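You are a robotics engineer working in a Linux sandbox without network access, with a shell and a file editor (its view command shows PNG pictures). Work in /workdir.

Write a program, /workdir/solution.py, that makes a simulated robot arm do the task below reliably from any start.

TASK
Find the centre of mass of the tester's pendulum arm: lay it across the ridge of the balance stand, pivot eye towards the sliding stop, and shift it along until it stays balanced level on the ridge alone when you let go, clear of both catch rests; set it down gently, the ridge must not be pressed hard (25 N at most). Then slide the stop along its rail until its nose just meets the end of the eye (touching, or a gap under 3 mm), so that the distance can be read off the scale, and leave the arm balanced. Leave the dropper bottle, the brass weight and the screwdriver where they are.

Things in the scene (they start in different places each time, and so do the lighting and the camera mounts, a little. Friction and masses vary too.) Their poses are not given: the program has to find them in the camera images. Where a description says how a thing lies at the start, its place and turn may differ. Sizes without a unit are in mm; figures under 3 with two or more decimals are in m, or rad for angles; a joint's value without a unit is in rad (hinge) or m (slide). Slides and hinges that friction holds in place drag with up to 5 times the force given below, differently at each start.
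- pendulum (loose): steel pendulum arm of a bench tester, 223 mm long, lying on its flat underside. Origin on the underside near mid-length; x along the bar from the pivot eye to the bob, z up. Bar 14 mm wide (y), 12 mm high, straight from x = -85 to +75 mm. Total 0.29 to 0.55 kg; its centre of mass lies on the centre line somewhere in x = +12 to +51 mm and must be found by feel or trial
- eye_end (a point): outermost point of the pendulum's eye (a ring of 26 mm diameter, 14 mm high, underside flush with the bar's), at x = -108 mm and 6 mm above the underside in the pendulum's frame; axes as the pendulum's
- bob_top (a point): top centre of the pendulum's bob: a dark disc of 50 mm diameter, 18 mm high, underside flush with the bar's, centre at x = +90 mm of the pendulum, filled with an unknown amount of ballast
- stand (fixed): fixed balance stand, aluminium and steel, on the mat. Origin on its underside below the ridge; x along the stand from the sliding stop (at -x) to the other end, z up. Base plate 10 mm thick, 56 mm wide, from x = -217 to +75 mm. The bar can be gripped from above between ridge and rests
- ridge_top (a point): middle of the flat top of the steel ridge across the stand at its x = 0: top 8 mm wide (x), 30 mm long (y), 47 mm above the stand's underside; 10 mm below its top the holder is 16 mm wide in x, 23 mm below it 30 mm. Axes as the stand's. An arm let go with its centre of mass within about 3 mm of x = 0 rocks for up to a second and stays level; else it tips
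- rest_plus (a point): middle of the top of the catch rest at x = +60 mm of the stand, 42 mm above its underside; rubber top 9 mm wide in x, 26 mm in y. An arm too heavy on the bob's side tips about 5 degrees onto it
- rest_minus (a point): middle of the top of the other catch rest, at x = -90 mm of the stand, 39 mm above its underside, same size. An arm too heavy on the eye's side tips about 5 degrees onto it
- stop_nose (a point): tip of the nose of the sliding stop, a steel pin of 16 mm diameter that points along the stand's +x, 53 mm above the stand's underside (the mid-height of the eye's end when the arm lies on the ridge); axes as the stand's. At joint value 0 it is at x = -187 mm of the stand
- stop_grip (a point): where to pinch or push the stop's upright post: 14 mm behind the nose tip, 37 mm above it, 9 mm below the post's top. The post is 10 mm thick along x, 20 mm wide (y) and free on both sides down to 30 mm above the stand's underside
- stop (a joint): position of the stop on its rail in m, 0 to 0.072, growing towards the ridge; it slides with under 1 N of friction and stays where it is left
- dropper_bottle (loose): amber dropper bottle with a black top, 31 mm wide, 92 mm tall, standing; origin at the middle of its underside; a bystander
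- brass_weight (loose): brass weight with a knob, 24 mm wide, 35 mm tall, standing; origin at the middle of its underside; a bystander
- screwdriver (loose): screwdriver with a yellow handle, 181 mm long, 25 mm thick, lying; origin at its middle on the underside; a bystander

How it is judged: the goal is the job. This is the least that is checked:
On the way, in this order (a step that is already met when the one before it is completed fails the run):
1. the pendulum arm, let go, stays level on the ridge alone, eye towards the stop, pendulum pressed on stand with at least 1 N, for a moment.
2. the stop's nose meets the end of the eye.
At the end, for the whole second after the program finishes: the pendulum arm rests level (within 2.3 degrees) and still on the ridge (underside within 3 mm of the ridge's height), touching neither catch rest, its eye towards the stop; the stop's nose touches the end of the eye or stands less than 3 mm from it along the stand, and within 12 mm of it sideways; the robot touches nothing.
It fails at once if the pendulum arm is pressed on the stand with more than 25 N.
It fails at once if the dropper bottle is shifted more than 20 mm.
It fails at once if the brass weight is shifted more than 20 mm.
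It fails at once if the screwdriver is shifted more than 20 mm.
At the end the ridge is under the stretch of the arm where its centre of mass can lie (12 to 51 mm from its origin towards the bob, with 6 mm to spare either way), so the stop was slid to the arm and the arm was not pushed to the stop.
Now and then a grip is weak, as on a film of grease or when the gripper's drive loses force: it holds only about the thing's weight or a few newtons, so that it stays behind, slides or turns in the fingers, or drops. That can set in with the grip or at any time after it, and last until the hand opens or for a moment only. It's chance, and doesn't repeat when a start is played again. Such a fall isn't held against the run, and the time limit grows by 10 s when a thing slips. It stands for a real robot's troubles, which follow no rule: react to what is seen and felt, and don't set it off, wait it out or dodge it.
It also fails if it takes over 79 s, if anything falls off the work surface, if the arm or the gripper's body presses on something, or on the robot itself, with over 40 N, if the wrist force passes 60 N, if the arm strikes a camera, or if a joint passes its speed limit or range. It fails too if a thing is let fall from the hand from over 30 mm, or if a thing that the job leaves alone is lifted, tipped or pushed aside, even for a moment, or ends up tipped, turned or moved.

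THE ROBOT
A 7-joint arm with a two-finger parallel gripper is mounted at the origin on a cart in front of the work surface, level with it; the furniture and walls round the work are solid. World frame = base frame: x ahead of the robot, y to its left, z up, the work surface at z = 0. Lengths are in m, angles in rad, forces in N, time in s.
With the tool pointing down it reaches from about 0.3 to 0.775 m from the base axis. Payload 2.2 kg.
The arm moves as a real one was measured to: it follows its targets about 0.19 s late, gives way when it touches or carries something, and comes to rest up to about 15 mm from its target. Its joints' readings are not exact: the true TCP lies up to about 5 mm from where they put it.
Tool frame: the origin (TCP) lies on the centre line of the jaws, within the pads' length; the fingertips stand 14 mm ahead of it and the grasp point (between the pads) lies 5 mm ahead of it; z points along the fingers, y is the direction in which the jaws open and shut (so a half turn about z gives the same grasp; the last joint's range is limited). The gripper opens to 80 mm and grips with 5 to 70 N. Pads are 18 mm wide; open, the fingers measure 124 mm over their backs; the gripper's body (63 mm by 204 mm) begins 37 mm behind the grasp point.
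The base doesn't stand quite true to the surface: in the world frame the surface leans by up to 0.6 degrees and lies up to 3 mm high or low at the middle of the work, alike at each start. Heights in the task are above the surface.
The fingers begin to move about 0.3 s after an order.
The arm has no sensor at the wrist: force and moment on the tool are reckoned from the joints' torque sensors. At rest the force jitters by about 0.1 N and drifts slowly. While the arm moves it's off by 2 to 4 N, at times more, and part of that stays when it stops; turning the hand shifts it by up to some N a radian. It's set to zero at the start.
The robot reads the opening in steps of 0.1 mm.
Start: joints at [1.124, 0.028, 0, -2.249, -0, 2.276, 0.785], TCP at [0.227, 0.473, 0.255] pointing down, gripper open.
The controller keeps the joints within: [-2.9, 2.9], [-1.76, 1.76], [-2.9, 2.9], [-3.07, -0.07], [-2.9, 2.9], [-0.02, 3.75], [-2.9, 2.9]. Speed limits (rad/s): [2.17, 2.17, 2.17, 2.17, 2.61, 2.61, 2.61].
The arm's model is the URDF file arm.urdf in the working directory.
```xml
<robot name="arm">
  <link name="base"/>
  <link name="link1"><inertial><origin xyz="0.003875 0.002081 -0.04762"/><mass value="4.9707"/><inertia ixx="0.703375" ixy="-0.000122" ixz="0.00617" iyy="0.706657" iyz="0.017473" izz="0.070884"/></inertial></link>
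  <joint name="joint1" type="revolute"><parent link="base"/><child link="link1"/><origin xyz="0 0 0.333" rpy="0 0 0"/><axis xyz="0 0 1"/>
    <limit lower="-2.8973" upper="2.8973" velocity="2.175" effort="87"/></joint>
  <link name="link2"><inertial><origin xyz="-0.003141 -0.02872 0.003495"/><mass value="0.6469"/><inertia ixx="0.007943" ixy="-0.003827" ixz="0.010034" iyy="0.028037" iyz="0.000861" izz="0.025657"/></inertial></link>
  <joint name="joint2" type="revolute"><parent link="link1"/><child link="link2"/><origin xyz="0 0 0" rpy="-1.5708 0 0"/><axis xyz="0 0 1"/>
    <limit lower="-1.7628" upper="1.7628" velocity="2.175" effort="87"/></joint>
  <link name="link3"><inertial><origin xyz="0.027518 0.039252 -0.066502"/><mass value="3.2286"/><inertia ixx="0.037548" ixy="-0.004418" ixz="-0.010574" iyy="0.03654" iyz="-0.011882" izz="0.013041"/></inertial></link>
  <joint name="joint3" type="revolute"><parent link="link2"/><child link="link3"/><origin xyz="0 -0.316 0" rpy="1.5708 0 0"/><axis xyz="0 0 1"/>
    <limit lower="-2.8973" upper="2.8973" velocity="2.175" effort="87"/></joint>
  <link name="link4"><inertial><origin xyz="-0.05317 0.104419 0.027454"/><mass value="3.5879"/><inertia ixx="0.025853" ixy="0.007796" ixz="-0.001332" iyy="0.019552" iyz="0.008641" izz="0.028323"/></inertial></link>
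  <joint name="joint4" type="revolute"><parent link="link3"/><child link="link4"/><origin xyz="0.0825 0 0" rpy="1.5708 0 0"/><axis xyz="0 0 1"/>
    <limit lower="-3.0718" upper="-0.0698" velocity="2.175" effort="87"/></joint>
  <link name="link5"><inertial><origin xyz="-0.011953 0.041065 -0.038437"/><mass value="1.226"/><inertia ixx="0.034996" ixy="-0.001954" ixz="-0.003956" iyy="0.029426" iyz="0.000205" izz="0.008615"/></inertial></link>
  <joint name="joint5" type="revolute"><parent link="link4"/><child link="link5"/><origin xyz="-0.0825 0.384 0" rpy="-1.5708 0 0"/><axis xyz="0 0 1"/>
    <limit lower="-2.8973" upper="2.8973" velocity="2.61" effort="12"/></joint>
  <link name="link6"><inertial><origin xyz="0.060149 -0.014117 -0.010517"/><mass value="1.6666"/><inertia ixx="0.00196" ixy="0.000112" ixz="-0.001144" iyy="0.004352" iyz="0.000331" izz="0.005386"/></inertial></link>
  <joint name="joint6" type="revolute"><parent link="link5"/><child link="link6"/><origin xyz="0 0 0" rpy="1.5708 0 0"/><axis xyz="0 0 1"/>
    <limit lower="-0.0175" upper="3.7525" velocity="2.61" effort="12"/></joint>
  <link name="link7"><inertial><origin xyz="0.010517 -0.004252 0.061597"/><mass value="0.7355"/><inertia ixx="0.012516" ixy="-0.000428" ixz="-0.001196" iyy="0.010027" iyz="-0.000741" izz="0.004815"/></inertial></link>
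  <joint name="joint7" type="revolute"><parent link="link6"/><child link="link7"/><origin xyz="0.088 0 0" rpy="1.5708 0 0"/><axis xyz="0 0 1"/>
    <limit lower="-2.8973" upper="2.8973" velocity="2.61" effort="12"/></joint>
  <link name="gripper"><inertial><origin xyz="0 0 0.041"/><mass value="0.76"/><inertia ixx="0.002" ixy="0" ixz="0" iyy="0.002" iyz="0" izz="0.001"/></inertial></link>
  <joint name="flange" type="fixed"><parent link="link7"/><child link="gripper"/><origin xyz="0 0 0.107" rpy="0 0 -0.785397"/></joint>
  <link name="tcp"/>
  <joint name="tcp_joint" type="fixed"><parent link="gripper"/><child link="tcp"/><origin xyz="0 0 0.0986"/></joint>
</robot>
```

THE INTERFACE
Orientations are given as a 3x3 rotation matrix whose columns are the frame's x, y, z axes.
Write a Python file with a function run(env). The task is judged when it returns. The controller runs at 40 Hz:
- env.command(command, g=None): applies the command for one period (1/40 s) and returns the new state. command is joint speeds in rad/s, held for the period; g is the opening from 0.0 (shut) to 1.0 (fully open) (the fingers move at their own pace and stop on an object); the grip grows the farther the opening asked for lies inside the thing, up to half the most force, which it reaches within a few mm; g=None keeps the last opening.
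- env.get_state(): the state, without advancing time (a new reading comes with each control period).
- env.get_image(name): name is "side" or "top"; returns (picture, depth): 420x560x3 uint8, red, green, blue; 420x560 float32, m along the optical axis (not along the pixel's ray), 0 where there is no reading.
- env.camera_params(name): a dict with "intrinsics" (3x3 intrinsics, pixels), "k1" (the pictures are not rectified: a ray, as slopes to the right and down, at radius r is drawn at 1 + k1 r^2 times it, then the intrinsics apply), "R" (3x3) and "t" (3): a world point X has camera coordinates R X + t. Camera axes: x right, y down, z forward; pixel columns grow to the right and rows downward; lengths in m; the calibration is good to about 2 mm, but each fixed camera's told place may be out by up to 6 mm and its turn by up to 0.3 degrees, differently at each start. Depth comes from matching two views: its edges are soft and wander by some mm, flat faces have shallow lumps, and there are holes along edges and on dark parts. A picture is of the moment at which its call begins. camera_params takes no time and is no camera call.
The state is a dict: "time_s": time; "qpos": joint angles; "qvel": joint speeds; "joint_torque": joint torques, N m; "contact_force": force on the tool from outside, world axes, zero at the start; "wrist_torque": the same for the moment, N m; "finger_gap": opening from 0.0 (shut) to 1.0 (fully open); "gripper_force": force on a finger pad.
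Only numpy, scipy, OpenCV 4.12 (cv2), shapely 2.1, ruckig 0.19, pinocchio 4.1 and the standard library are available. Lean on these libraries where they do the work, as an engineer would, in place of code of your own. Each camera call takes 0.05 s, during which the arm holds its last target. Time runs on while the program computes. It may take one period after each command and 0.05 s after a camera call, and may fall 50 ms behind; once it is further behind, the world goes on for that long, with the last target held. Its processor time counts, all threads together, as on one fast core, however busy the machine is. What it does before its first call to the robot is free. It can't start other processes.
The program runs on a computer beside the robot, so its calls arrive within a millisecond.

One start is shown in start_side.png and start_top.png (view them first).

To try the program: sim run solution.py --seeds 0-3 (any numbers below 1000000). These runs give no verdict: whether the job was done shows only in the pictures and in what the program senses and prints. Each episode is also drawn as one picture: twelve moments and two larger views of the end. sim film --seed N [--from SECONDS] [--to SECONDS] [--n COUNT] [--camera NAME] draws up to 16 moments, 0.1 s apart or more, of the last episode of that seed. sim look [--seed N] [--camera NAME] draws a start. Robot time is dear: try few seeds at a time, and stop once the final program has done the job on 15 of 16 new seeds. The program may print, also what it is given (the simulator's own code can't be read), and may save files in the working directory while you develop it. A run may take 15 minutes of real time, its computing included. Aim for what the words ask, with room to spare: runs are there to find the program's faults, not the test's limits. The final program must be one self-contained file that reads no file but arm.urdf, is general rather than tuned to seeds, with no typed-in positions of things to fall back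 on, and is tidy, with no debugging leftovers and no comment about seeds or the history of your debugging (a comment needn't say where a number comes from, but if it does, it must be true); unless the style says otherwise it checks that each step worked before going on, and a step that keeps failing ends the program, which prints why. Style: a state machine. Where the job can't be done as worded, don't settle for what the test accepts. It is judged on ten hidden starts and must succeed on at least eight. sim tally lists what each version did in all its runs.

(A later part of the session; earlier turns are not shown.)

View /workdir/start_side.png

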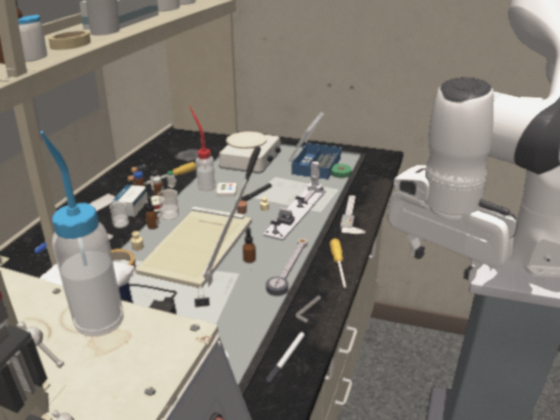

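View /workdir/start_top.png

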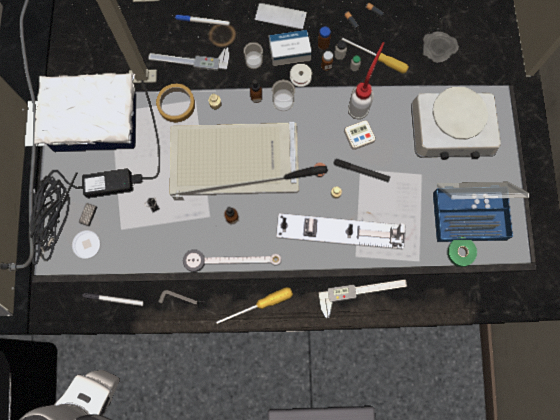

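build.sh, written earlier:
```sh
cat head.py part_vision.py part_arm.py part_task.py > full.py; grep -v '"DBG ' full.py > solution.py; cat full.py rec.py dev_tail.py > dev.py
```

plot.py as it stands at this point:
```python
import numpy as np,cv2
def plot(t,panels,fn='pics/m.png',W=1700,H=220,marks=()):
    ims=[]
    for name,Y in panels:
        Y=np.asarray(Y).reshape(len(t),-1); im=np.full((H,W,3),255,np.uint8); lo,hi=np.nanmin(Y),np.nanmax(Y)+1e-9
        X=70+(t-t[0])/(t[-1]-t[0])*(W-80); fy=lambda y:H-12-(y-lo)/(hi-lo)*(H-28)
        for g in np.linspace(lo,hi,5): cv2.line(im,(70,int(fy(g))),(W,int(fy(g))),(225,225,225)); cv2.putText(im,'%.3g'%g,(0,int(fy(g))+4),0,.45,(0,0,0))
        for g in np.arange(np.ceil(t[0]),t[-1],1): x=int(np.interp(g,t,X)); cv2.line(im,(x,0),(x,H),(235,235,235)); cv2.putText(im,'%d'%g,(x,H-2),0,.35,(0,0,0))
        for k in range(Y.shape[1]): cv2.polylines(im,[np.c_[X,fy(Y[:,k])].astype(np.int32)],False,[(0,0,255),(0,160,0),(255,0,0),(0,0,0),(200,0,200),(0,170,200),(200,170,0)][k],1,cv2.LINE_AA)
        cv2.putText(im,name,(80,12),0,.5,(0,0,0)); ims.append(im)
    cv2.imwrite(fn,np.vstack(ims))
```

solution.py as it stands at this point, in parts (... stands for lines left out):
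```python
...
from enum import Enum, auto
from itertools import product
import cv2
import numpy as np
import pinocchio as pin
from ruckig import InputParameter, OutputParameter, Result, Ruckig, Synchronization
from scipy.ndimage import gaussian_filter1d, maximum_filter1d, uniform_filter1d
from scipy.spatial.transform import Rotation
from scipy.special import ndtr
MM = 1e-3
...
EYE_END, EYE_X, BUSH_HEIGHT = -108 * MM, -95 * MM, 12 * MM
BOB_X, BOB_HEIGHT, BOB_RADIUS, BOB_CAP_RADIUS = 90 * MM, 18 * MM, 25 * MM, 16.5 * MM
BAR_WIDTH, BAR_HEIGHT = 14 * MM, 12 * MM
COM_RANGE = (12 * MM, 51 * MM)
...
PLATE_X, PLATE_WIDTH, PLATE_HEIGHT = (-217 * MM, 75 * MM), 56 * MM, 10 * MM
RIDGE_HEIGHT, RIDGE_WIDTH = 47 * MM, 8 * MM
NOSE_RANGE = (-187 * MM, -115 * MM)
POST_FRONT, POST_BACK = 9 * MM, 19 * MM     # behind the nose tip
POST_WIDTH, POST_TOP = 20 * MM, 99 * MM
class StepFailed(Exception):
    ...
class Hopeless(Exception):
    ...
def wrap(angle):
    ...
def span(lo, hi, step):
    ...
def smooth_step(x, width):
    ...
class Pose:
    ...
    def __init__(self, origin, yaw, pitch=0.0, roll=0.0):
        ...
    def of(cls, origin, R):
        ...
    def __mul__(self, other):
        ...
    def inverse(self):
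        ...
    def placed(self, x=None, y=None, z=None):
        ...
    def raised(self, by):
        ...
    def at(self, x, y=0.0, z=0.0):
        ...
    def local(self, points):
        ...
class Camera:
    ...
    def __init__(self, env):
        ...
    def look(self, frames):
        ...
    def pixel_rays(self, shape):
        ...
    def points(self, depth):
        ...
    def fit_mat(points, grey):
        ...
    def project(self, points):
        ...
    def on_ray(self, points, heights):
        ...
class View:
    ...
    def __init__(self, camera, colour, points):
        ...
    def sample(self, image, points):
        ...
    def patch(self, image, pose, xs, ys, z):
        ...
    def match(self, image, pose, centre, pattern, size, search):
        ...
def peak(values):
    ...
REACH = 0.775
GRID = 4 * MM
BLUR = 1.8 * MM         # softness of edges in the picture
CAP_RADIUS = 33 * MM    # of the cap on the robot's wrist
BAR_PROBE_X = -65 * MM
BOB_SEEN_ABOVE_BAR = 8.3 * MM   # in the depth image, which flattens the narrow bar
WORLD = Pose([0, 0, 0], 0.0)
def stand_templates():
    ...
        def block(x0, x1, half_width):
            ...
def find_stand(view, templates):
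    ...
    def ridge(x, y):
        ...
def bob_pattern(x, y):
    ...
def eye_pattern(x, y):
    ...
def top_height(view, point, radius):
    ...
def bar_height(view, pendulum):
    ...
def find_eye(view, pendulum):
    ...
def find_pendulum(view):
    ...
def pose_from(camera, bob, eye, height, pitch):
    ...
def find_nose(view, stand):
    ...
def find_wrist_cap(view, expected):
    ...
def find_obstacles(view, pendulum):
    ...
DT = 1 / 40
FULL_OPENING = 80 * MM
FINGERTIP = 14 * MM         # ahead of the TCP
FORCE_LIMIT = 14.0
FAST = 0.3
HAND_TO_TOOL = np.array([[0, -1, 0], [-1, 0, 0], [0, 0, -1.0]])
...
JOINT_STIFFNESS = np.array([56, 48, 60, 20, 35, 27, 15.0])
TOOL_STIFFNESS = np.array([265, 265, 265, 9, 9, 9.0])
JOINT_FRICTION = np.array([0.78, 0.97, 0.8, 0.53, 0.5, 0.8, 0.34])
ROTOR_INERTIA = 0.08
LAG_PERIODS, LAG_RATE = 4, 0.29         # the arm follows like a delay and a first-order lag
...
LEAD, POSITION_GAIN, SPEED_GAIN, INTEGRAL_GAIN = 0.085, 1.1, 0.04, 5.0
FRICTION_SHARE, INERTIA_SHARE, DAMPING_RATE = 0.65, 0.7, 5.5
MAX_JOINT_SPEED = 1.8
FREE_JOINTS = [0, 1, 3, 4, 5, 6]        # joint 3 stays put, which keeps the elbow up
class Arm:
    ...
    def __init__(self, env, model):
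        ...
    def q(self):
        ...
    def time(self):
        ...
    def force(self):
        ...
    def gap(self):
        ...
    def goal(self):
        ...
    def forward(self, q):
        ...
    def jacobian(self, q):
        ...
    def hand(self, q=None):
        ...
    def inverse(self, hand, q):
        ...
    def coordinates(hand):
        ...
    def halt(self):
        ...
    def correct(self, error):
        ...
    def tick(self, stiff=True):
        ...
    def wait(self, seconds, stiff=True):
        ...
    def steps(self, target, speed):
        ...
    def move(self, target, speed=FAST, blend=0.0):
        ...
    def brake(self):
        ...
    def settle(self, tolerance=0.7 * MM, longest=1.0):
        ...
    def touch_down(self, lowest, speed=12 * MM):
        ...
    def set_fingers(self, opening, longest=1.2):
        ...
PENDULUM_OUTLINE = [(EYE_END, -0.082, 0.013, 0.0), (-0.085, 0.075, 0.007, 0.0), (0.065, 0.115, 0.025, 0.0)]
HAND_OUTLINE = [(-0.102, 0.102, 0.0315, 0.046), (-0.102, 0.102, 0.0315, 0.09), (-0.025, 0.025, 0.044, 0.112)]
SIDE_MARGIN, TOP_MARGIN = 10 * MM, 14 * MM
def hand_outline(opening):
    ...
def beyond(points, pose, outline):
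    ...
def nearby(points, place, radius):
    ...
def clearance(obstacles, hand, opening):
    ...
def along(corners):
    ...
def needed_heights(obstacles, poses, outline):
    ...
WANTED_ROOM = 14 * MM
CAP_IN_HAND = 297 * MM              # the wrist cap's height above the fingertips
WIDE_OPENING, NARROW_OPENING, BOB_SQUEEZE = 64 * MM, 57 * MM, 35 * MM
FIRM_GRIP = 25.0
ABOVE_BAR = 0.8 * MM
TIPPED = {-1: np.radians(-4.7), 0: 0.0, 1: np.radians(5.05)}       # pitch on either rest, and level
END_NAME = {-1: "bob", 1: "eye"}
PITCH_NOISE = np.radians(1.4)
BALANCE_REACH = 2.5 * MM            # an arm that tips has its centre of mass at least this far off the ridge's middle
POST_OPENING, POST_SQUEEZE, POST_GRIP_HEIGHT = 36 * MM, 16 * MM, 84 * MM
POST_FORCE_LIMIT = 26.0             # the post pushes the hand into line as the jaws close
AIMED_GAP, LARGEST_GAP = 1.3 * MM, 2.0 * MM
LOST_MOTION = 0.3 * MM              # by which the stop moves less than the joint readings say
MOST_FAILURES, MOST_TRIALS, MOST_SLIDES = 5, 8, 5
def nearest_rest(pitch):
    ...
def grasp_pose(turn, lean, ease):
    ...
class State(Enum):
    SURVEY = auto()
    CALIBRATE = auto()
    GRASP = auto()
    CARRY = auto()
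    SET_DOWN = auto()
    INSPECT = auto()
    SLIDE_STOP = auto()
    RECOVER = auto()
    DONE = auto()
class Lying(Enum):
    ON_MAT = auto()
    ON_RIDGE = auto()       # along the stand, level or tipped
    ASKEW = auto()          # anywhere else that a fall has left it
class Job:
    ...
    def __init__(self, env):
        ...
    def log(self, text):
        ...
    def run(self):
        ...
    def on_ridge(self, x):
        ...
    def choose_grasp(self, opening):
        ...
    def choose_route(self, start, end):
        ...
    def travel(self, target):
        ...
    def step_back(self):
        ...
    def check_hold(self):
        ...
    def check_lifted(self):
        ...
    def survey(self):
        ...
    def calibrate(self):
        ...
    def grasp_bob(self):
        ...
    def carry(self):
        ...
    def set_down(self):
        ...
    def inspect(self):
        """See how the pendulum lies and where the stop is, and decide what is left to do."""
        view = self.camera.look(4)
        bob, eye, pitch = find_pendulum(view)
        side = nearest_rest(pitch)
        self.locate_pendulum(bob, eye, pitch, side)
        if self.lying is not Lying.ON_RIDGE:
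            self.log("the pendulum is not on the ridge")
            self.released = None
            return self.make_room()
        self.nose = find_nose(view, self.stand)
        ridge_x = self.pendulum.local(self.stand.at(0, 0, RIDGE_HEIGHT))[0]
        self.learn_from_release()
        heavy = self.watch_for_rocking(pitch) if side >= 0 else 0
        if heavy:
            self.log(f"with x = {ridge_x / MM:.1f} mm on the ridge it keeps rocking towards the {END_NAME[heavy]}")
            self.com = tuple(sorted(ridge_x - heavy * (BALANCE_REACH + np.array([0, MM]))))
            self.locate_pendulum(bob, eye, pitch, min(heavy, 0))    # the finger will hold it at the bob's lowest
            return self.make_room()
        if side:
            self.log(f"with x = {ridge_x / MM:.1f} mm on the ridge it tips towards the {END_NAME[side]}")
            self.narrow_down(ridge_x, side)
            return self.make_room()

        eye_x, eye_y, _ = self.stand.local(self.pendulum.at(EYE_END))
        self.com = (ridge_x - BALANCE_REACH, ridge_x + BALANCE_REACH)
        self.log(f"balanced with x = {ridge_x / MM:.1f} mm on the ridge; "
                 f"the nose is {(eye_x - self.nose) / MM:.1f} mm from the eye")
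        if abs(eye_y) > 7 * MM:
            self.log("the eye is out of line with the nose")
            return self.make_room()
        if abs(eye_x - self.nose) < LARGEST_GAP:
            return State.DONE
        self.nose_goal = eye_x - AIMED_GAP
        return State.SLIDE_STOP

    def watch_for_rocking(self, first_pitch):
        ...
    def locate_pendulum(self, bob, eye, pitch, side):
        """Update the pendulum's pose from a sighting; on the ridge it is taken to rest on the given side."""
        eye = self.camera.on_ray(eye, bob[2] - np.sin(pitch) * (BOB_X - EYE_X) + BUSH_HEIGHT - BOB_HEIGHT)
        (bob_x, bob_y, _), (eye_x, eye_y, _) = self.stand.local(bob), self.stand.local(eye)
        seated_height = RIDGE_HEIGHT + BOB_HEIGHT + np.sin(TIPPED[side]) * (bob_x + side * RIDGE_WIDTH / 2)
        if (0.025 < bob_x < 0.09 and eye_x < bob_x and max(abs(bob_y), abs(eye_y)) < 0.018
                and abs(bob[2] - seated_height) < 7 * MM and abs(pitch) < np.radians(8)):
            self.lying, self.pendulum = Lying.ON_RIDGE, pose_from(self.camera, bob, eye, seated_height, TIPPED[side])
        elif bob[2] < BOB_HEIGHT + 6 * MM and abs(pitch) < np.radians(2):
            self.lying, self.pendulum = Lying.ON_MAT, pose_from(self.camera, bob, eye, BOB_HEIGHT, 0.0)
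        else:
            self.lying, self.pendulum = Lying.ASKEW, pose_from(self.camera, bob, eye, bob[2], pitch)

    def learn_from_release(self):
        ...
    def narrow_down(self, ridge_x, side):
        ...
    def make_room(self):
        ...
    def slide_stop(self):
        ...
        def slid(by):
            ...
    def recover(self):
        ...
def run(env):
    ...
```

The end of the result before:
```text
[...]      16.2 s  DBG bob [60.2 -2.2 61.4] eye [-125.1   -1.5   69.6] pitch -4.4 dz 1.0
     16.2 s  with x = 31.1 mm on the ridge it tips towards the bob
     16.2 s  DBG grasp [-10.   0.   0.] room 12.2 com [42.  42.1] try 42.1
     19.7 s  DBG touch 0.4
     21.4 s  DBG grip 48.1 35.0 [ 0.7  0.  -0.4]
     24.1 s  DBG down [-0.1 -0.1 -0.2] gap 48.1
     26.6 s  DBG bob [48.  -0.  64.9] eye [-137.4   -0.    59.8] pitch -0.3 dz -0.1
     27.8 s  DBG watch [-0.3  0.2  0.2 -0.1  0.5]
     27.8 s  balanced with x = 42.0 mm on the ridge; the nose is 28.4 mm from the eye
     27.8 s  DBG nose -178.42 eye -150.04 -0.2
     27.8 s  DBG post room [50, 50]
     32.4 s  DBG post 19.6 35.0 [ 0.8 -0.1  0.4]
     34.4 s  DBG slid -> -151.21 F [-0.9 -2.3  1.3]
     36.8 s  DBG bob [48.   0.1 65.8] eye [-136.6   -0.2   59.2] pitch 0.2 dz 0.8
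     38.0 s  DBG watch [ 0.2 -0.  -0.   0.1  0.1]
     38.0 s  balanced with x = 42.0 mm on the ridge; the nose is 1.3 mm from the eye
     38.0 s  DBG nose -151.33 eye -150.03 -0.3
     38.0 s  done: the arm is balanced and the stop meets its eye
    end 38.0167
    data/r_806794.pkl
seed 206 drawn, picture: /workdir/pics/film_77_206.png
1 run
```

```bash
cd /workdir && (cat dev.py; cat <<'E'

_w=Job.watch_for_rocking;once=[]
def w(self,p):
    r=_w(self,p)
    if self.slides==1 and not once: once.append(1);print('INJECT');return -1
    return r
Job.watch_for_rocking=w
E
) > rock.py;  sim run rock.py --seeds 200 2>&1 | grep -v "route\|learn"
```

```text
seed 200: ran (46.59 s, 0.39 s of it while the program computed)
  peaks (forces smoothed over 0.04 s; joint_speed as a share of its limit): {'wrist_N': 7.7, 'joint_speed': 0.6}
  printed:
      2.6 s  DBG grasp [0. 0. 0.] room 16.1 com [12. 51.] try 31.5
      5.4 s  DBG touch 1.3
      7.1 s  DBG grip 48.3 35.0 [ 0.2  0.7 -0.5]
      8.7 s  DBG lifted eye [-93.3  -0.   12. ] sag -0.2
     12.9 s  DBG down [ 0.  -0.2 -1.8] gap 48.3
     15.4 s  DBG bob [59.1 -1.4 66.3] eye [-126.2   -0.3   62.9] pitch -0.8 dz 1.3
     16.6 s  DBG watch [-0.8 -0.5 -0.5 -0.8 -0.6]
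     16.6 s  balanced with x = 30.9 mm on the ridge; the nose is 43.2 mm from the eye
     16.6 s  DBG nose -182.05 eye -138.87 -1.1
     16.6 s  DBG post room [50, 50]
     21.0 s  DBG post 19.6 35.0 [0.1 0.  0.3]
     23.4 s  DBG slid -> -139.91 F [-2.2 -0.4  1.6]
     25.8 s  DBG bob [59.1 -1.4 66.5] eye [-126.4   -0.5   62. ] pitch -0.5 dz 1.5
     27.0 s  DBG watch [-0.5 -0.  -0.5 -0.5  0.1]
    INJECT
     27.0 s  with x = 30.9 mm on the ridge it keeps rocking towards the bob
     27.0 s  DBG bob [59.1 -1.4 66.5] eye [-126.4   -0.5   62. ] pitch -0.5 dz 6.0
     27.0 s  DBG post room [50, 50]
     30.2 s  DBG post 19.6 35.0 [-0.2  0.1  0. ]
     32.4 s  DBG slid -> -174.17 F [-1.8  2.5 -1.6]
     34.8 s  DBG bob [59.  -1.3 67.2] eye [-126.3   -0.5   62. ] pitch -0.3 dz 2.2
     36.1 s  DBG watch [-0.3 -0.5 -0.3 -1.2 -0.5]
     36.1 s  balanced with x = 30.9 mm on the ridge; the nose is 35.5 mm from the eye
     36.1 s  DBG nose -174.38 eye -138.90 -1.1
     36.1 s  DBG post room [50, 50]
     39.4 s  DBG post 19.6 35.0 [ 0.2 -0.   0.4]
     41.5 s  DBG slid -> -140.03 F [-1.8 -1.4  0.8]
     43.9 s  DBG bob [59.1 -1.5 66.2] eye [-126.4   -0.5   62. ] pitch -0.6 dz 1.2
     45.1 s  DBG watch [-0.6 -0.2 -0.5 -0.6 -0.4]
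     45.1 s  balanced with x = 30.9 mm on the ridge; the nose is 1.1 mm from the eye
     45.1 s  DBG nose -139.97 eye -138.91 -1.1
     45.1 s  done: the arm is balanced and the stop meets its eye
    end 45.1417
    data/r_68896.pkl
seed 200 drawn, picture: /workdir/pics/film_78_200.png
1 run
```

```bash
cd /workdir && python - <<'E'
s=open('part_task.py').read()
def rep(a,b):
    global s
    assert s.count(a)==1,a
    s=s.replace(a,b)
rep('''        seated_height = RIDGE_HEIGHT + BOB_HEIGHT + np.sin(TIPPED[side]) * (bob_x + side * RIDGE_WIDTH / 2)
''','''        height_now, seated_height = (RIDGE_HEIGHT + BOB_HEIGHT + np.sin(p) * (bob_x + side * RIDGE_WIDTH / 2)
                                     for p in (pitch, TIPPED[side]))
''')
rep('and abs(bob[2] - seated_height) < 7 * MM','and abs(bob[2] - height_now) < 7 * MM')
rep("# the finger will hold it at the bob's lowest","# aim where the bob swings lowest")
open('part_task.py','w').write(s)
E
sh build.sh; awk 'length>120' solution.py; md5sum solution.py; sed -n '/def inspect/,/def learn_from/p' solution.py; sim run solution.py --seeds 300-307 2>&1 | tee b300.txt
```

```text
184406492fcee9b986a6805cd6b2aa7f  solution.py
    def inspect(self):
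        """See how the pendulum lies and where the stop is, and decide what is left to do."""
        view = self.camera.look(4)
        bob, eye, pitch = find_pendulum(view)
        side = nearest_rest(pitch)
        self.locate_pendulum(bob, eye, pitch, side)
        if self.lying is not Lying.ON_RIDGE:
            self.log("the pendulum is not on the ridge")
            self.released = None
            return self.make_room()
        self.nose = find_nose(view, self.stand)
        ridge_x = self.pendulum.local(self.stand.at(0, 0, RIDGE_HEIGHT))[0]
        self.learn_from_release()
        heavy = self.watch_for_rocking(pitch) if side >= 0 else 0
        if heavy:
            self.log(f"with x = {ridge_x / MM:.1f} mm on the ridge it keeps rocking towards the {END_NAME[heavy]}")
            self.com = tuple(sorted(ridge_x - heavy * (BALANCE_REACH + np.array([0, MM]))))
            self.locate_pendulum(bob, eye, pitch, min(heavy, 0))    # aim where the bob swings lowest
            return self.make_room()
        if side:
            self.log(f"with x = {ridge_x / MM:.1f} mm on the ridge it tips towards the {END_NAME[side]}")
            self.narrow_down(ridge_x, side)
            return self.make_room()

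        eye_x, eye_y, _ = self.stand.local(self.pendulum.at(EYE_END))
        self.com = (ridge_x - BALANCE_REACH, ridge_x + BALANCE_REACH)
        self.log(f"balanced with x = {ridge_x / MM:.1f} mm on the ridge; "
                 f"the nose is {(eye_x - self.nose) / MM:.1f} mm from the eye")
        if abs(eye_y) > 7 * MM:
            self.log("the eye is out of line with the nose")
            return self.make_room()
        if abs(eye_x - self.nose) < LARGEST_GAP:
            return State.DONE
        self.nose_goal = eye_x - AIMED_GAP
        return State.SLIDE_STOP

    def watch_for_rocking(self, first_pitch):
        """An arm that is only just balanced rocks slowly and for long on its heavy side.
        Returns that side, or 0 if it is at rest."""
        pitches = [first_pitch]
        for _ in range(4):
            self.arm.wait(0.15)
            pitches.append(find_pendulum(self.camera.look(3))[2])
        mean = np.mean(pitches)
        at_rest = max(np.ptp(pitches), abs(mean - TIPPED[nearest_rest(mean)])) < PITCH_NOISE
        return 0 if at_rest else int(np.sign(mean))

    def locate_pendulum(self, bob, eye, pitch, side):
        """Update the pendulum's pose from a sighting; on the ridge it is taken to rest on the given side."""
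        eye = self.camera.on_ray(eye, bob[2] - np.sin(pitch) * (BOB_X - EYE_X) + BUSH_HEIGHT - BOB_HEIGHT)
        (bob_x, bob_y, _), (eye_x, eye_y, _) = self.stand.local(bob), self.stand.local(eye)
        height_now, seated_height = (RIDGE_HEIGHT + BOB_HEIGHT + np.sin(p) * (bob_x + side * RIDGE_WIDTH / 2)
                                     for p in (pitch, TIPPED[side]))
        if (0.025 < bob_x < 0.09 and eye_x < bob_x and max(abs(bob_y), abs(eye_y)) < 0.018
                and abs(bob[2] - height_now) < 7 * MM and abs(pitch) < np.radians(8)):
            self.lying, self.pendulum = Lying.ON_RIDGE, pose_from(self.camera, bob, eye, seated_height, TIPPED[side])
        elif bob[2] < BOB_HEIGHT + 6 * MM and abs(pitch) < np.radians(2):
            self.lying, self.pendulum = Lying.ON_MAT, pose_from(self.camera, bob, eye, BOB_HEIGHT, 0.0)
        else:
            self.lying, self.pendulum = Lying.ASKEW, pose_from(self.camera, bob, eye, bob[2], pitch)

    def learn_from_release(self):
seed 300: ran (47.6 s, 0.38 s of it while the program computed)
  peaks (forces smoothed over 0.04 s; joint_speed as a share of its limit): {'wrist_N': 7.5, 'joint_speed': 0.62}
  printed:
     15.3 s  with x = 30.0 mm on the ridge it tips towards the bob
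     26.1 s  with x = 42.3 mm on the ridge it tips towards the eye
     35.6 s  balanced with x = 35.4 mm on the ridge; the nose is 36.3 mm from the eye
     46.1 s  balanced with x = 35.4 mm on the ridge; the nose is 1.5 mm from the eye
     46.1 s  done: the arm is balanced and the stop meets its eye
seed 301: ran (65.87 s, 0.32 s of it while the program computed)
  peaks (forces smoothed over 0.04 s; joint_speed as a share of its limit): {'wrist_N': 11.15, 'joint_speed': 0.58}
  printed:
     15.0 s  with x = 29.3 mm on the ridge it tips towards the bob
     25.8 s  with x = 41.3 mm on the ridge it tips towards the eye
     30.0 s  CARRY failed: the bob is not between the fingers
     34.4 s  with x = 42.7 mm on the ridge it tips towards the eye
     43.0 s  with x = 35.8 mm on the ridge it tips towards the bob
     53.8 s  balanced with x = 38.3 mm on the ridge; the nose is 31.7 mm from the eye
     64.4 s  balanced with x = 38.3 mm on the ridge; the nose is 1.7 mm from the eye
     64.4 s  done: the arm is balanced and the stop meets its eye
seed 302: ran (67.28 s, 0.31 s of it while the program computed)
  peaks (forces smoothed over 0.04 s; joint_speed as a share of its limit): {'wrist_N': 13.76, 'joint_speed': 0.6}
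  printed:
     15.3 s  with x = 30.6 mm on the ridge it tips towards the bob
     24.9 s  with x = 42.4 mm on the ridge it tips towards the bob
     35.4 s  with x = 47.5 mm on the ridge it keeps rocking towards the bob
     46.2 s  with x = 50.0 mm on the ridge it keeps rocking towards the eye
     55.8 s  balanced with x = 48.6 mm on the ridge; the nose is 29.6 mm from the eye
     65.8 s  balanced with x = 48.6 mm on the ridge; the nose is 0.8 mm from the eye
     65.8 s  done: the arm is balanced and the stop meets its eye
seed 303: ran (28.32 s, 0.34 s of it while the program computed)
  peaks (forces smoothed over 0.04 s; joint_speed as a share of its limit): {'wrist_N': 5.09, 'joint_speed': 0.62}
  printed:
     16.4 s  balanced with x = 30.1 mm on the ridge; the nose is 40.6 mm from the eye
     26.9 s  balanced with x = 30.1 mm on the ridge; the nose is 1.2 mm from the eye
     26.9 s  done: the arm is balanced and the stop meets its eye
seed 304: ran (37.37 s, 0.37 s of it while the program computed)
  peaks (forces smoothed over 0.04 s; joint_speed as a share of its limit): {'wrist_N': 11.45, 'joint_speed': 0.62}
  printed:
     15.7 s  with x = 30.0 mm on the ridge it tips towards the eye
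     24.9 s  balanced with x = 20.0 mm on the ridge; the nose is 57.5 mm from the eye
     35.9 s  balanced with x = 20.0 mm on the ridge; the nose is 0.7 mm from the eye
     35.9 s  done: the arm is balanced and the stop meets its eye
seed 305: ran (58.53 s, 0.33 s of it while the program computed)
  peaks (forces smoothed over 0.04 s; joint_speed as a share of its limit): {'wrist_N': 6.48, 'joint_speed': 0.6}
  printed:
     15.2 s  with x = 30.8 mm on the ridge it tips towards the bob
     25.9 s  with x = 42.0 mm on the ridge it tips towards the eye
     35.5 s  with x = 36.0 mm on the ridge it keeps rocking towards the bob
     46.3 s  balanced with x = 40.0 mm on the ridge; the nose is 37.5 mm from the eye
     57.1 s  balanced with x = 39.9 mm on the ridge; the nose is 1.3 mm from the eye
     57.1 s  done: the arm is balanced and the stop meets its eye
seed 306: ran (47.49 s, 0.29 s of it while the program computed)
  peaks (forces smoothed over 0.04 s; joint_speed as a share of its limit): {'wrist_N': 5.73, 'joint_speed': 0.6}
  printed:
     14.9 s  with x = 30.8 mm on the ridge it tips towards the bob
     25.7 s  with x = 42.5 mm on the ridge it tips towards the eye
     35.5 s  balanced with x = 36.5 mm on the ridge; the nose is 33.0 mm from the eye
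     46.0 s  balanced with x = 36.5 mm on the ridge; the nose is 1.1 mm from the eye
     46.0 s  done: the arm is balanced and the stop meets its eye
seed 307: ran (45.58 s, 0.3 s of it while the program computed)
  peaks (forces smoothed over 0.04 s; joint_speed as a share of its limit): {'wrist_N': 5.76, 'joint_speed': 0.59}
  printed:
     16.0 s  with x = 31.1 mm on the ridge it tips towards the eye
     25.4 s  balanced with x = 19.5 mm on the ridge; the nose is 57.1 mm from the eye
     36.5 s  balanced with x = 19.0 mm on the ridge; the nose is 2.2 mm from the eye
     44.1 s  balanced with x = 19.0 mm on the ridge; the nose is 1.8 mm from the eye
     44.1 s  done: the arm is balanced and the stop meets its eye
seed 300 drawn, picture: /workdir/pics/film_86_300.png
seed 301 drawn, picture: /workdir/pics/film_86_301.png
seed 302 drawn, picture: /workdir/pics/film_86_302.png
seed 303 drawn, picture: /workdir/pics/film_86_303.png
seed 304 drawn, picture: /workdir/pics/film_86_304.png
seed 305 drawn, picture: /workdir/pics/film_86_305.png
seed 306 drawn, picture: /workdir/pics/film_86_306.png
seed 307 drawn, picture: /workdir/pics/film_86_307.png
8 run
```

```bash
cd /workdir && sim run dev.py --seeds 302 2>&1 | grep -v "route\|post room"
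```

```text
seed 302: ran (47.74 s, 0.37 s of it while the program computed)
  peaks (forces smoothed over 0.04 s; joint_speed as a share of its limit): {'wrist_N': 13.97, 'joint_speed': 0.6}
  printed:
      2.8 s  DBG grasp [0. 0. 0.] room 31.1 com [12. 51.] try 31.5
      5.4 s  DBG touch 2.5
      7.2 s  DBG grip 48.1 35.0 [ 0.9  0.2 -0.3]
      8.6 s  DBG lifted eye [-93.9   0.8  12. ] sag 1.5
     13.2 s  DBG down [ 0.  -0.2 -0.8] gap 48.1
     15.6 s  DBG bob [60.7 -0.6 61.3] eye [-124.4    0.5   73.1] pitch -5.5 dz 0.9
     15.6 s  DBG learn 0.7 0.8
     15.6 s  with x = 30.6 mm on the ridge it tips towards the bob
     15.6 s  DBG grasp [0. 0. 0.] room 42.1 com [33.1 51. ] try 42.0
     19.1 s  DBG touch -0.2
     20.9 s  DBG grip 48.3 35.0 [ 0.6 -0.  -0.5]
     22.9 s  DBG down [-0.4  0.5 -0.4] gap 48.3
     25.2 s  DBG bob [48.8  0.8 63.2] eye [-135.4    0.7   73.3] pitch -5.0 dz 1.9
     25.2 s  DBG learn -0.2 0.4
     25.2 s  with x = 42.5 mm on the ridge it tips towards the bob
     25.2 s  DBG grasp [0. 0. 0.] room 42.1 com [45. 51.] try 48.0
     28.7 s  DBG touch 0.5
     30.4 s  DBG grip 48.3 35.0 [ 0.7  0.1 -0.4]
     32.4 s  DBG down [-0.5  0.3 -0.3] gap 48.3
     34.7 s  DBG bob [42.   0.6 66.5] eye [-143.3    0.3   61.6] pitch -0.3 dz 1.5
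     34.7 s  DBG learn 0.5 0.3
     36.0 s  DBG watch [-0.3  0.1  0.1 -0.  -0. ]
     36.0 s  balanced with x = 48.0 mm on the ridge; the nose is 30.2 mm from the eye
     36.0 s  DBG nose -186.22 eye -156.01 -0.3
     40.5 s  DBG post 19.6 35.0 [2.4 0.6 0.3]
     42.6 s  DBG slid -> -157.01 F [-2.2 -0.5  2.7]
     45.0 s  DBG bob [41.9  0.8 67.7] eye [-143.4    0.1   60.9] pitch 0.3 dz 2.7
     46.2 s  DBG watch [ 0.3 -0.4  0.  -0.  -0.2]
     46.2 s  balanced with x = 48.0 mm on the ridge; the nose is -0.1 mm from the eye
     46.2 s  DBG nose -155.97 eye -156.03 -0.3
     46.2 s  done: the arm is balanced and the stop meets its eye
    end 46.225
    data/r_184638.pkl
seed 302 drawn, picture: /workdir/pics/film_87_302.png
1 run
```

```bash
cd /workdir && md5sum solution.py; sim run solution.py --seeds 308-315 2>&1 | tee b308.txt
```

```text
184406492fcee9b986a6805cd6b2aa7f  solution.py
seed 308: ran (29.13 s, 0.28 s of it while the program computed)
  peaks (forces smoothed over 0.04 s; joint_speed as a share of its limit): {'wrist_N': 11.35, 'joint_speed': 0.59}
  printed:
     16.8 s  balanced with x = 30.5 mm on the ridge; the nose is 45.8 mm from the eye
     27.7 s  balanced with x = 30.5 mm on the ridge; the nose is 1.8 mm from the eye
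     27.7 s  done: the arm is balanced and the stop meets its eye
seed 309: ran (46.98 s, 0.28 s of it while the program computed)
  peaks (forces smoothed over 0.04 s; joint_speed as a share of its limit): {'wrist_N': 13.28, 'joint_speed': 0.62}
  printed:
     16.2 s  with x = 31.2 mm on the ridge it tips towards the eye
     23.9 s  with x = 20.7 mm on the ridge it tips towards the bob
     34.7 s  balanced with x = 25.9 mm on the ridge; the nose is 50.4 mm from the eye
     45.5 s  balanced with x = 25.8 mm on the ridge; the nose is 1.9 mm from the eye
     45.5 s  done: the arm is balanced and the stop meets its eye
seed 310: ran (38.29 s, 0.37 s of it while the program computed)
  peaks (forces smoothed over 0.04 s; joint_speed as a share of its limit): {'wrist_N': 4.33, 'joint_speed': 0.6}
  printed:
     15.9 s  with x = 30.7 mm on the ridge it tips towards the eye
     25.7 s  balanced with x = 19.2 mm on the ridge; the nose is 57.2 mm from the eye
     36.8 s  balanced with x = 19.2 mm on the ridge; the nose is 1.5 mm from the eye
     36.8 s  done: the arm is balanced and the stop meets its eye
seed 311: ran (38.79 s, 0.47 s of it while the program computed)
  peaks (forces smoothed over 0.04 s; joint_speed as a share of its limit): {'wrist_N': 14.12, 'joint_speed': 0.6}
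  printed:
     16.2 s  with x = 30.5 mm on the ridge it tips towards the eye
     26.1 s  balanced with x = 19.6 mm on the ridge; the nose is 58.7 mm from the eye
     37.3 s  balanced with x = 19.6 mm on the ridge; the nose is 0.9 mm from the eye
     37.3 s  done: the arm is balanced and the stop meets its eye
seed 312: ran (48.57 s, 0.37 s of it while the program computed)
  peaks (forces smoothed over 0.04 s; joint_speed as a share of its limit): {'wrist_N': 8.72, 'joint_speed': 0.58}
  printed:
     15.9 s  with x = 30.9 mm on the ridge it tips towards the bob
     25.7 s  with x = 42.8 mm on the ridge it tips towards the bob
     36.8 s  balanced with x = 48.2 mm on the ridge; the nose is 24.2 mm from the eye
     47.1 s  balanced with x = 48.2 mm on the ridge; the nose is 1.5 mm from the eye
     47.1 s  done: the arm is balanced and the stop meets its eye
seed 313: ran (56.78 s, 0.36 s of it while the program computed)
  peaks (forces smoothed over 0.04 s; joint_speed as a share of its limit): {'wrist_N': 12.0, 'joint_speed': 0.61}
  printed:
     15.2 s  with x = 29.6 mm on the ridge it tips towards the bob
     26.2 s  with x = 41.0 mm on the ridge it tips towards the eye
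     30.3 s  CARRY failed: the bob is not between the fingers
     34.8 s  with x = 42.1 mm on the ridge it tips towards the eye
     44.6 s  balanced with x = 36.0 mm on the ridge; the nose is 37.0 mm from the eye
     55.3 s  balanced with x = 36.0 mm on the ridge; the nose is 1.8 mm from the eye
     55.3 s  done: the arm is balanced and the stop meets its eye
seed 314: ran (55.82 s, 0.47 s of it while the program computed)
  peaks (forces smoothed over 0.04 s; joint_speed as a share of its limit): {'wrist_N': 5.65, 'joint_speed': 0.59}
  printed:
      7.5 s  CARRY failed: the bob is not between the fingers
     10.9 s  the pendulum is not on the ridge
     24.1 s  with x = 30.7 mm on the ridge it tips towards the bob
     35.0 s  with x = 42.3 mm on the ridge it tips towards the eye
     44.2 s  balanced with x = 36.4 mm on the ridge; the nose is 41.1 mm from the eye
     54.4 s  balanced with x = 36.4 mm on the ridge; the nose is 1.1 mm from the eye
     54.4 s  done: the arm is balanced and the stop meets its eye
seed 315: ran (27.66 s, 0.28 s of it while the program computed)
  peaks (forces smoothed over 0.04 s; joint_speed as a share of its limit): {'wrist_N': 4.95, 'joint_speed': 0.61}
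  printed:
     15.8 s  balanced with x = 30.4 mm on the ridge; the nose is 38.5 mm from the eye
     26.2 s  balanced with x = 30.3 mm on the ridge; the nose is 1.8 mm from the eye
     26.2 s  done: the arm is balanced and the stop meets its eye
seed 308 drawn, picture: /workdir/pics/film_95_308.png
seed 309 drawn, picture: /workdir/pics/film_95_309.png
seed 310 drawn, picture: /workdir/pics/film_95_310.png
seed 311 drawn, picture: /workdir/pics/film_95_311.png
seed 312 drawn, picture: /workdir/pics/film_95_312.png
seed 313 drawn, picture: /workdir/pics/film_95_313.png
seed 314 drawn, picture: /workdir/pics/film_95_314.png
seed 315 drawn, picture: /workdir/pics/film_95_315.png
8 run
```

```bash
cd /workdir && for s in $(seq 300 315); do sim look --seed $s --camera top; done 2>&1 | tee looks.txt | tail -3; sim tally | tail -12
```

```text
picture: /workdir/pics/look_20.png
picture: /workdir/pics/look_21.png
picture: /workdir/pics/look_22.png
version 10, solution.py: 8 runs, on seeds 100-107; peak wrist force 15 N, highest fall 0 mm, largest shift of a thing to be left alone 0 mm
version 11, dev.py: 3 runs, on seeds 102,106-107; peak wrist force 14 N, highest fall 0 mm, largest shift of a thing to be left alone 0 mm
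version 12, solution.py: 10 runs, on seeds 106-107,200-207; peak wrist force 13 N, highest fall 0 mm, largest shift of a thing to be left alone 0 mm
version 13, dev.py: 2 runs, on seeds 203,206; peak wrist force 12 N, highest fall 0 mm, largest shift of a thing to be left alone 0 mm
version 14, dev.py: 3 runs, on seeds 202-203,206; peak wrist force 12 N, highest fall 0 mm, largest shift of a thing to be left alone 0 mm
version 15, rock.py: 1 runs, on seeds 203; peak wrist force 12 N, highest fall 0 mm, largest shift of a thing to be left alone 0 mm
version 16, rock.py: 1 runs, on seeds 203; peak wrist force 6 N, highest fall 0 mm, largest shift of a thing to be left alone 0 mm
version 17, dev.py: 1 runs, on seeds 203; peak wrist force 11 N, highest fall 0 mm, largest shift of a thing to be left alone 0 mm
version 18, rock.py: 1 runs, on seeds 206; peak wrist force 11 N, highest fall 0 mm, largest shift of a thing to be left alone 0 mm
version 19, rock.py: 1 runs, on seeds 200; peak wrist force 8 N, highest fall 0 mm, largest shift of a thing to be left alone 0 mm
version 20, solution.py as it stands: 16 runs, on seeds 300-315; peak wrist force 14 N, highest fall 0 mm, largest shift of a thing to be left alone 0 mm
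version 21, dev.py: 1 runs, on seeds 302; peak wrist force 14 N, highest fall 0 mm, largest shift of a thing to be left alone 0 mm
```

```bash
cd /workdir && sim tally | head -12; python - <<'E'
import cv2,numpy as np,glob
T=[]
for s in range(300,316):
    im=cv2.imread(('pics/film_86_%d.png' if s<308 else 'pics/film_95_%d.png')%s)
    c=cv2.resize(im[675+150:675+290,240:460],None,fx=2,fy=2,interpolation=cv2.INTER_CUBIC);cv2.putText(c,str(s),(5,20),0,.7,(0,255,0),2);T.append(c)
cv2.imwrite('pics/m.png',np.vstack([np.hstack(T[i:i+4]) for i in range(0,16,4)]))
E
md5sum solution.py; grep -n -i "dbg\|seed" solution.py; python -m pyflakes solution.py 2>&1 | head
```

View /workdir/pics/m.png

```text
versions 1-9: 47 runs
version 10, solution.py: 8 runs, on seeds 100-107; peak wrist force 15 N, highest fall 0 mm, largest shift of a thing to be left alone 0 mm
version 11, dev.py: 3 runs, on seeds 102,106-107; peak wrist force 14 N, highest fall 0 mm, largest shift of a thing to be left alone 0 mm
version 12, solution.py: 10 runs, on seeds 106-107,200-207; peak wrist force 13 N, highest fall 0 mm, largest shift of a thing to be left alone 0 mm
version 13, dev.py: 2 runs, on seeds 203,206; peak wrist force 12 N, highest fall 0 mm, largest shift of a thing to be left alone 0 mm
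version 14, dev.py: 3 runs, on seeds 202-203,206; peak wrist force 12 N, highest fall 0 mm, largest shift of a thing to be left alone 0 mm
version 15, rock.py: 1 runs, on seeds 203; peak wrist force 12 N, highest fall 0 mm, largest shift of a thing to be left alone 0 mm
version 16, rock.py: 1 runs, on seeds 203; peak wrist force 6 N, highest fall 0 mm, largest shift of a thing to be left alone 0 mm
version 17, dev.py: 1 runs, on seeds 203; peak wrist force 11 N, highest fall 0 mm, largest shift of a thing to be left alone 0 mm
version 18, rock.py: 1 runs, on seeds 206; peak wrist force 11 N, highest fall 0 mm, largest shift of a thing to be left alone 0 mm
version 19, rock.py: 1 runs, on seeds 200; peak wrist force 8 N, highest fall 0 mm, largest shift of a thing to be left alone 0 mm
version 20, solution.py as it stands: 16 runs, on seeds 300-315; peak wrist force 14 N, highest fall 0 mm, largest shift of a thing to be left alone 0 mm
184406492fcee9b986a6805cd6b2aa7f  solution.py
```

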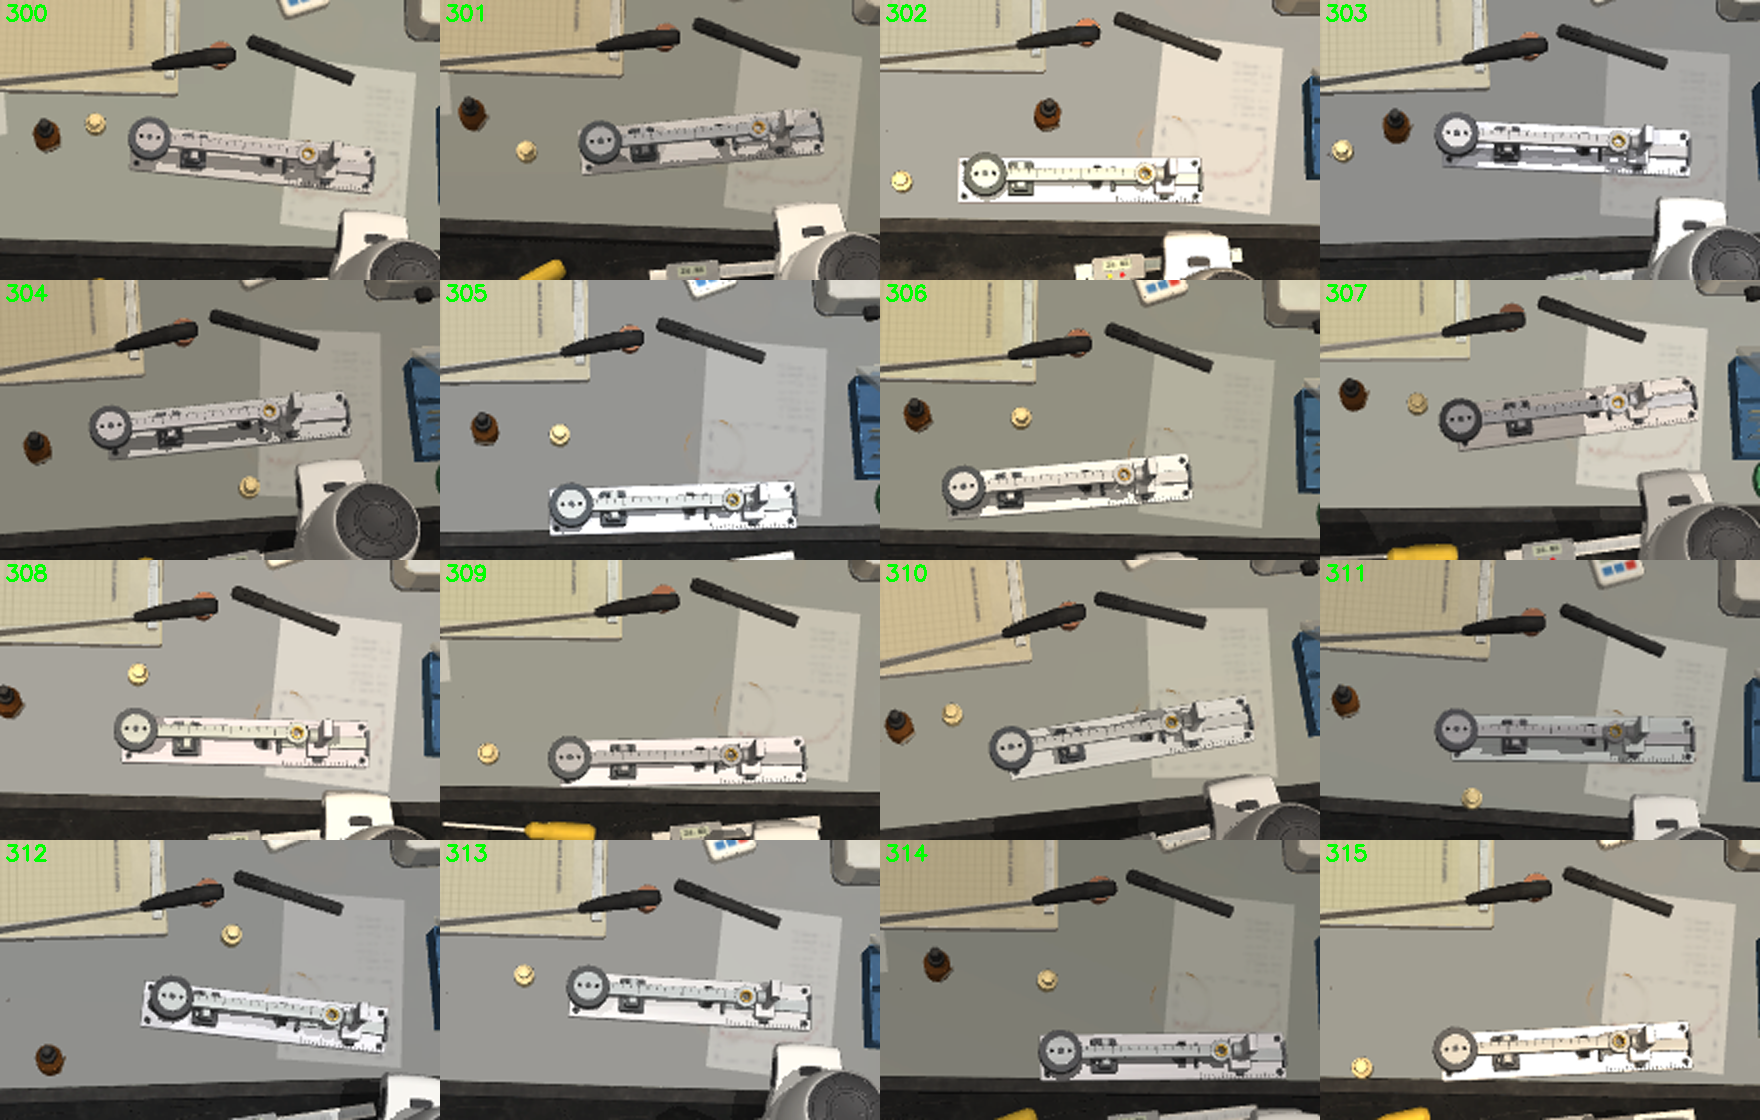

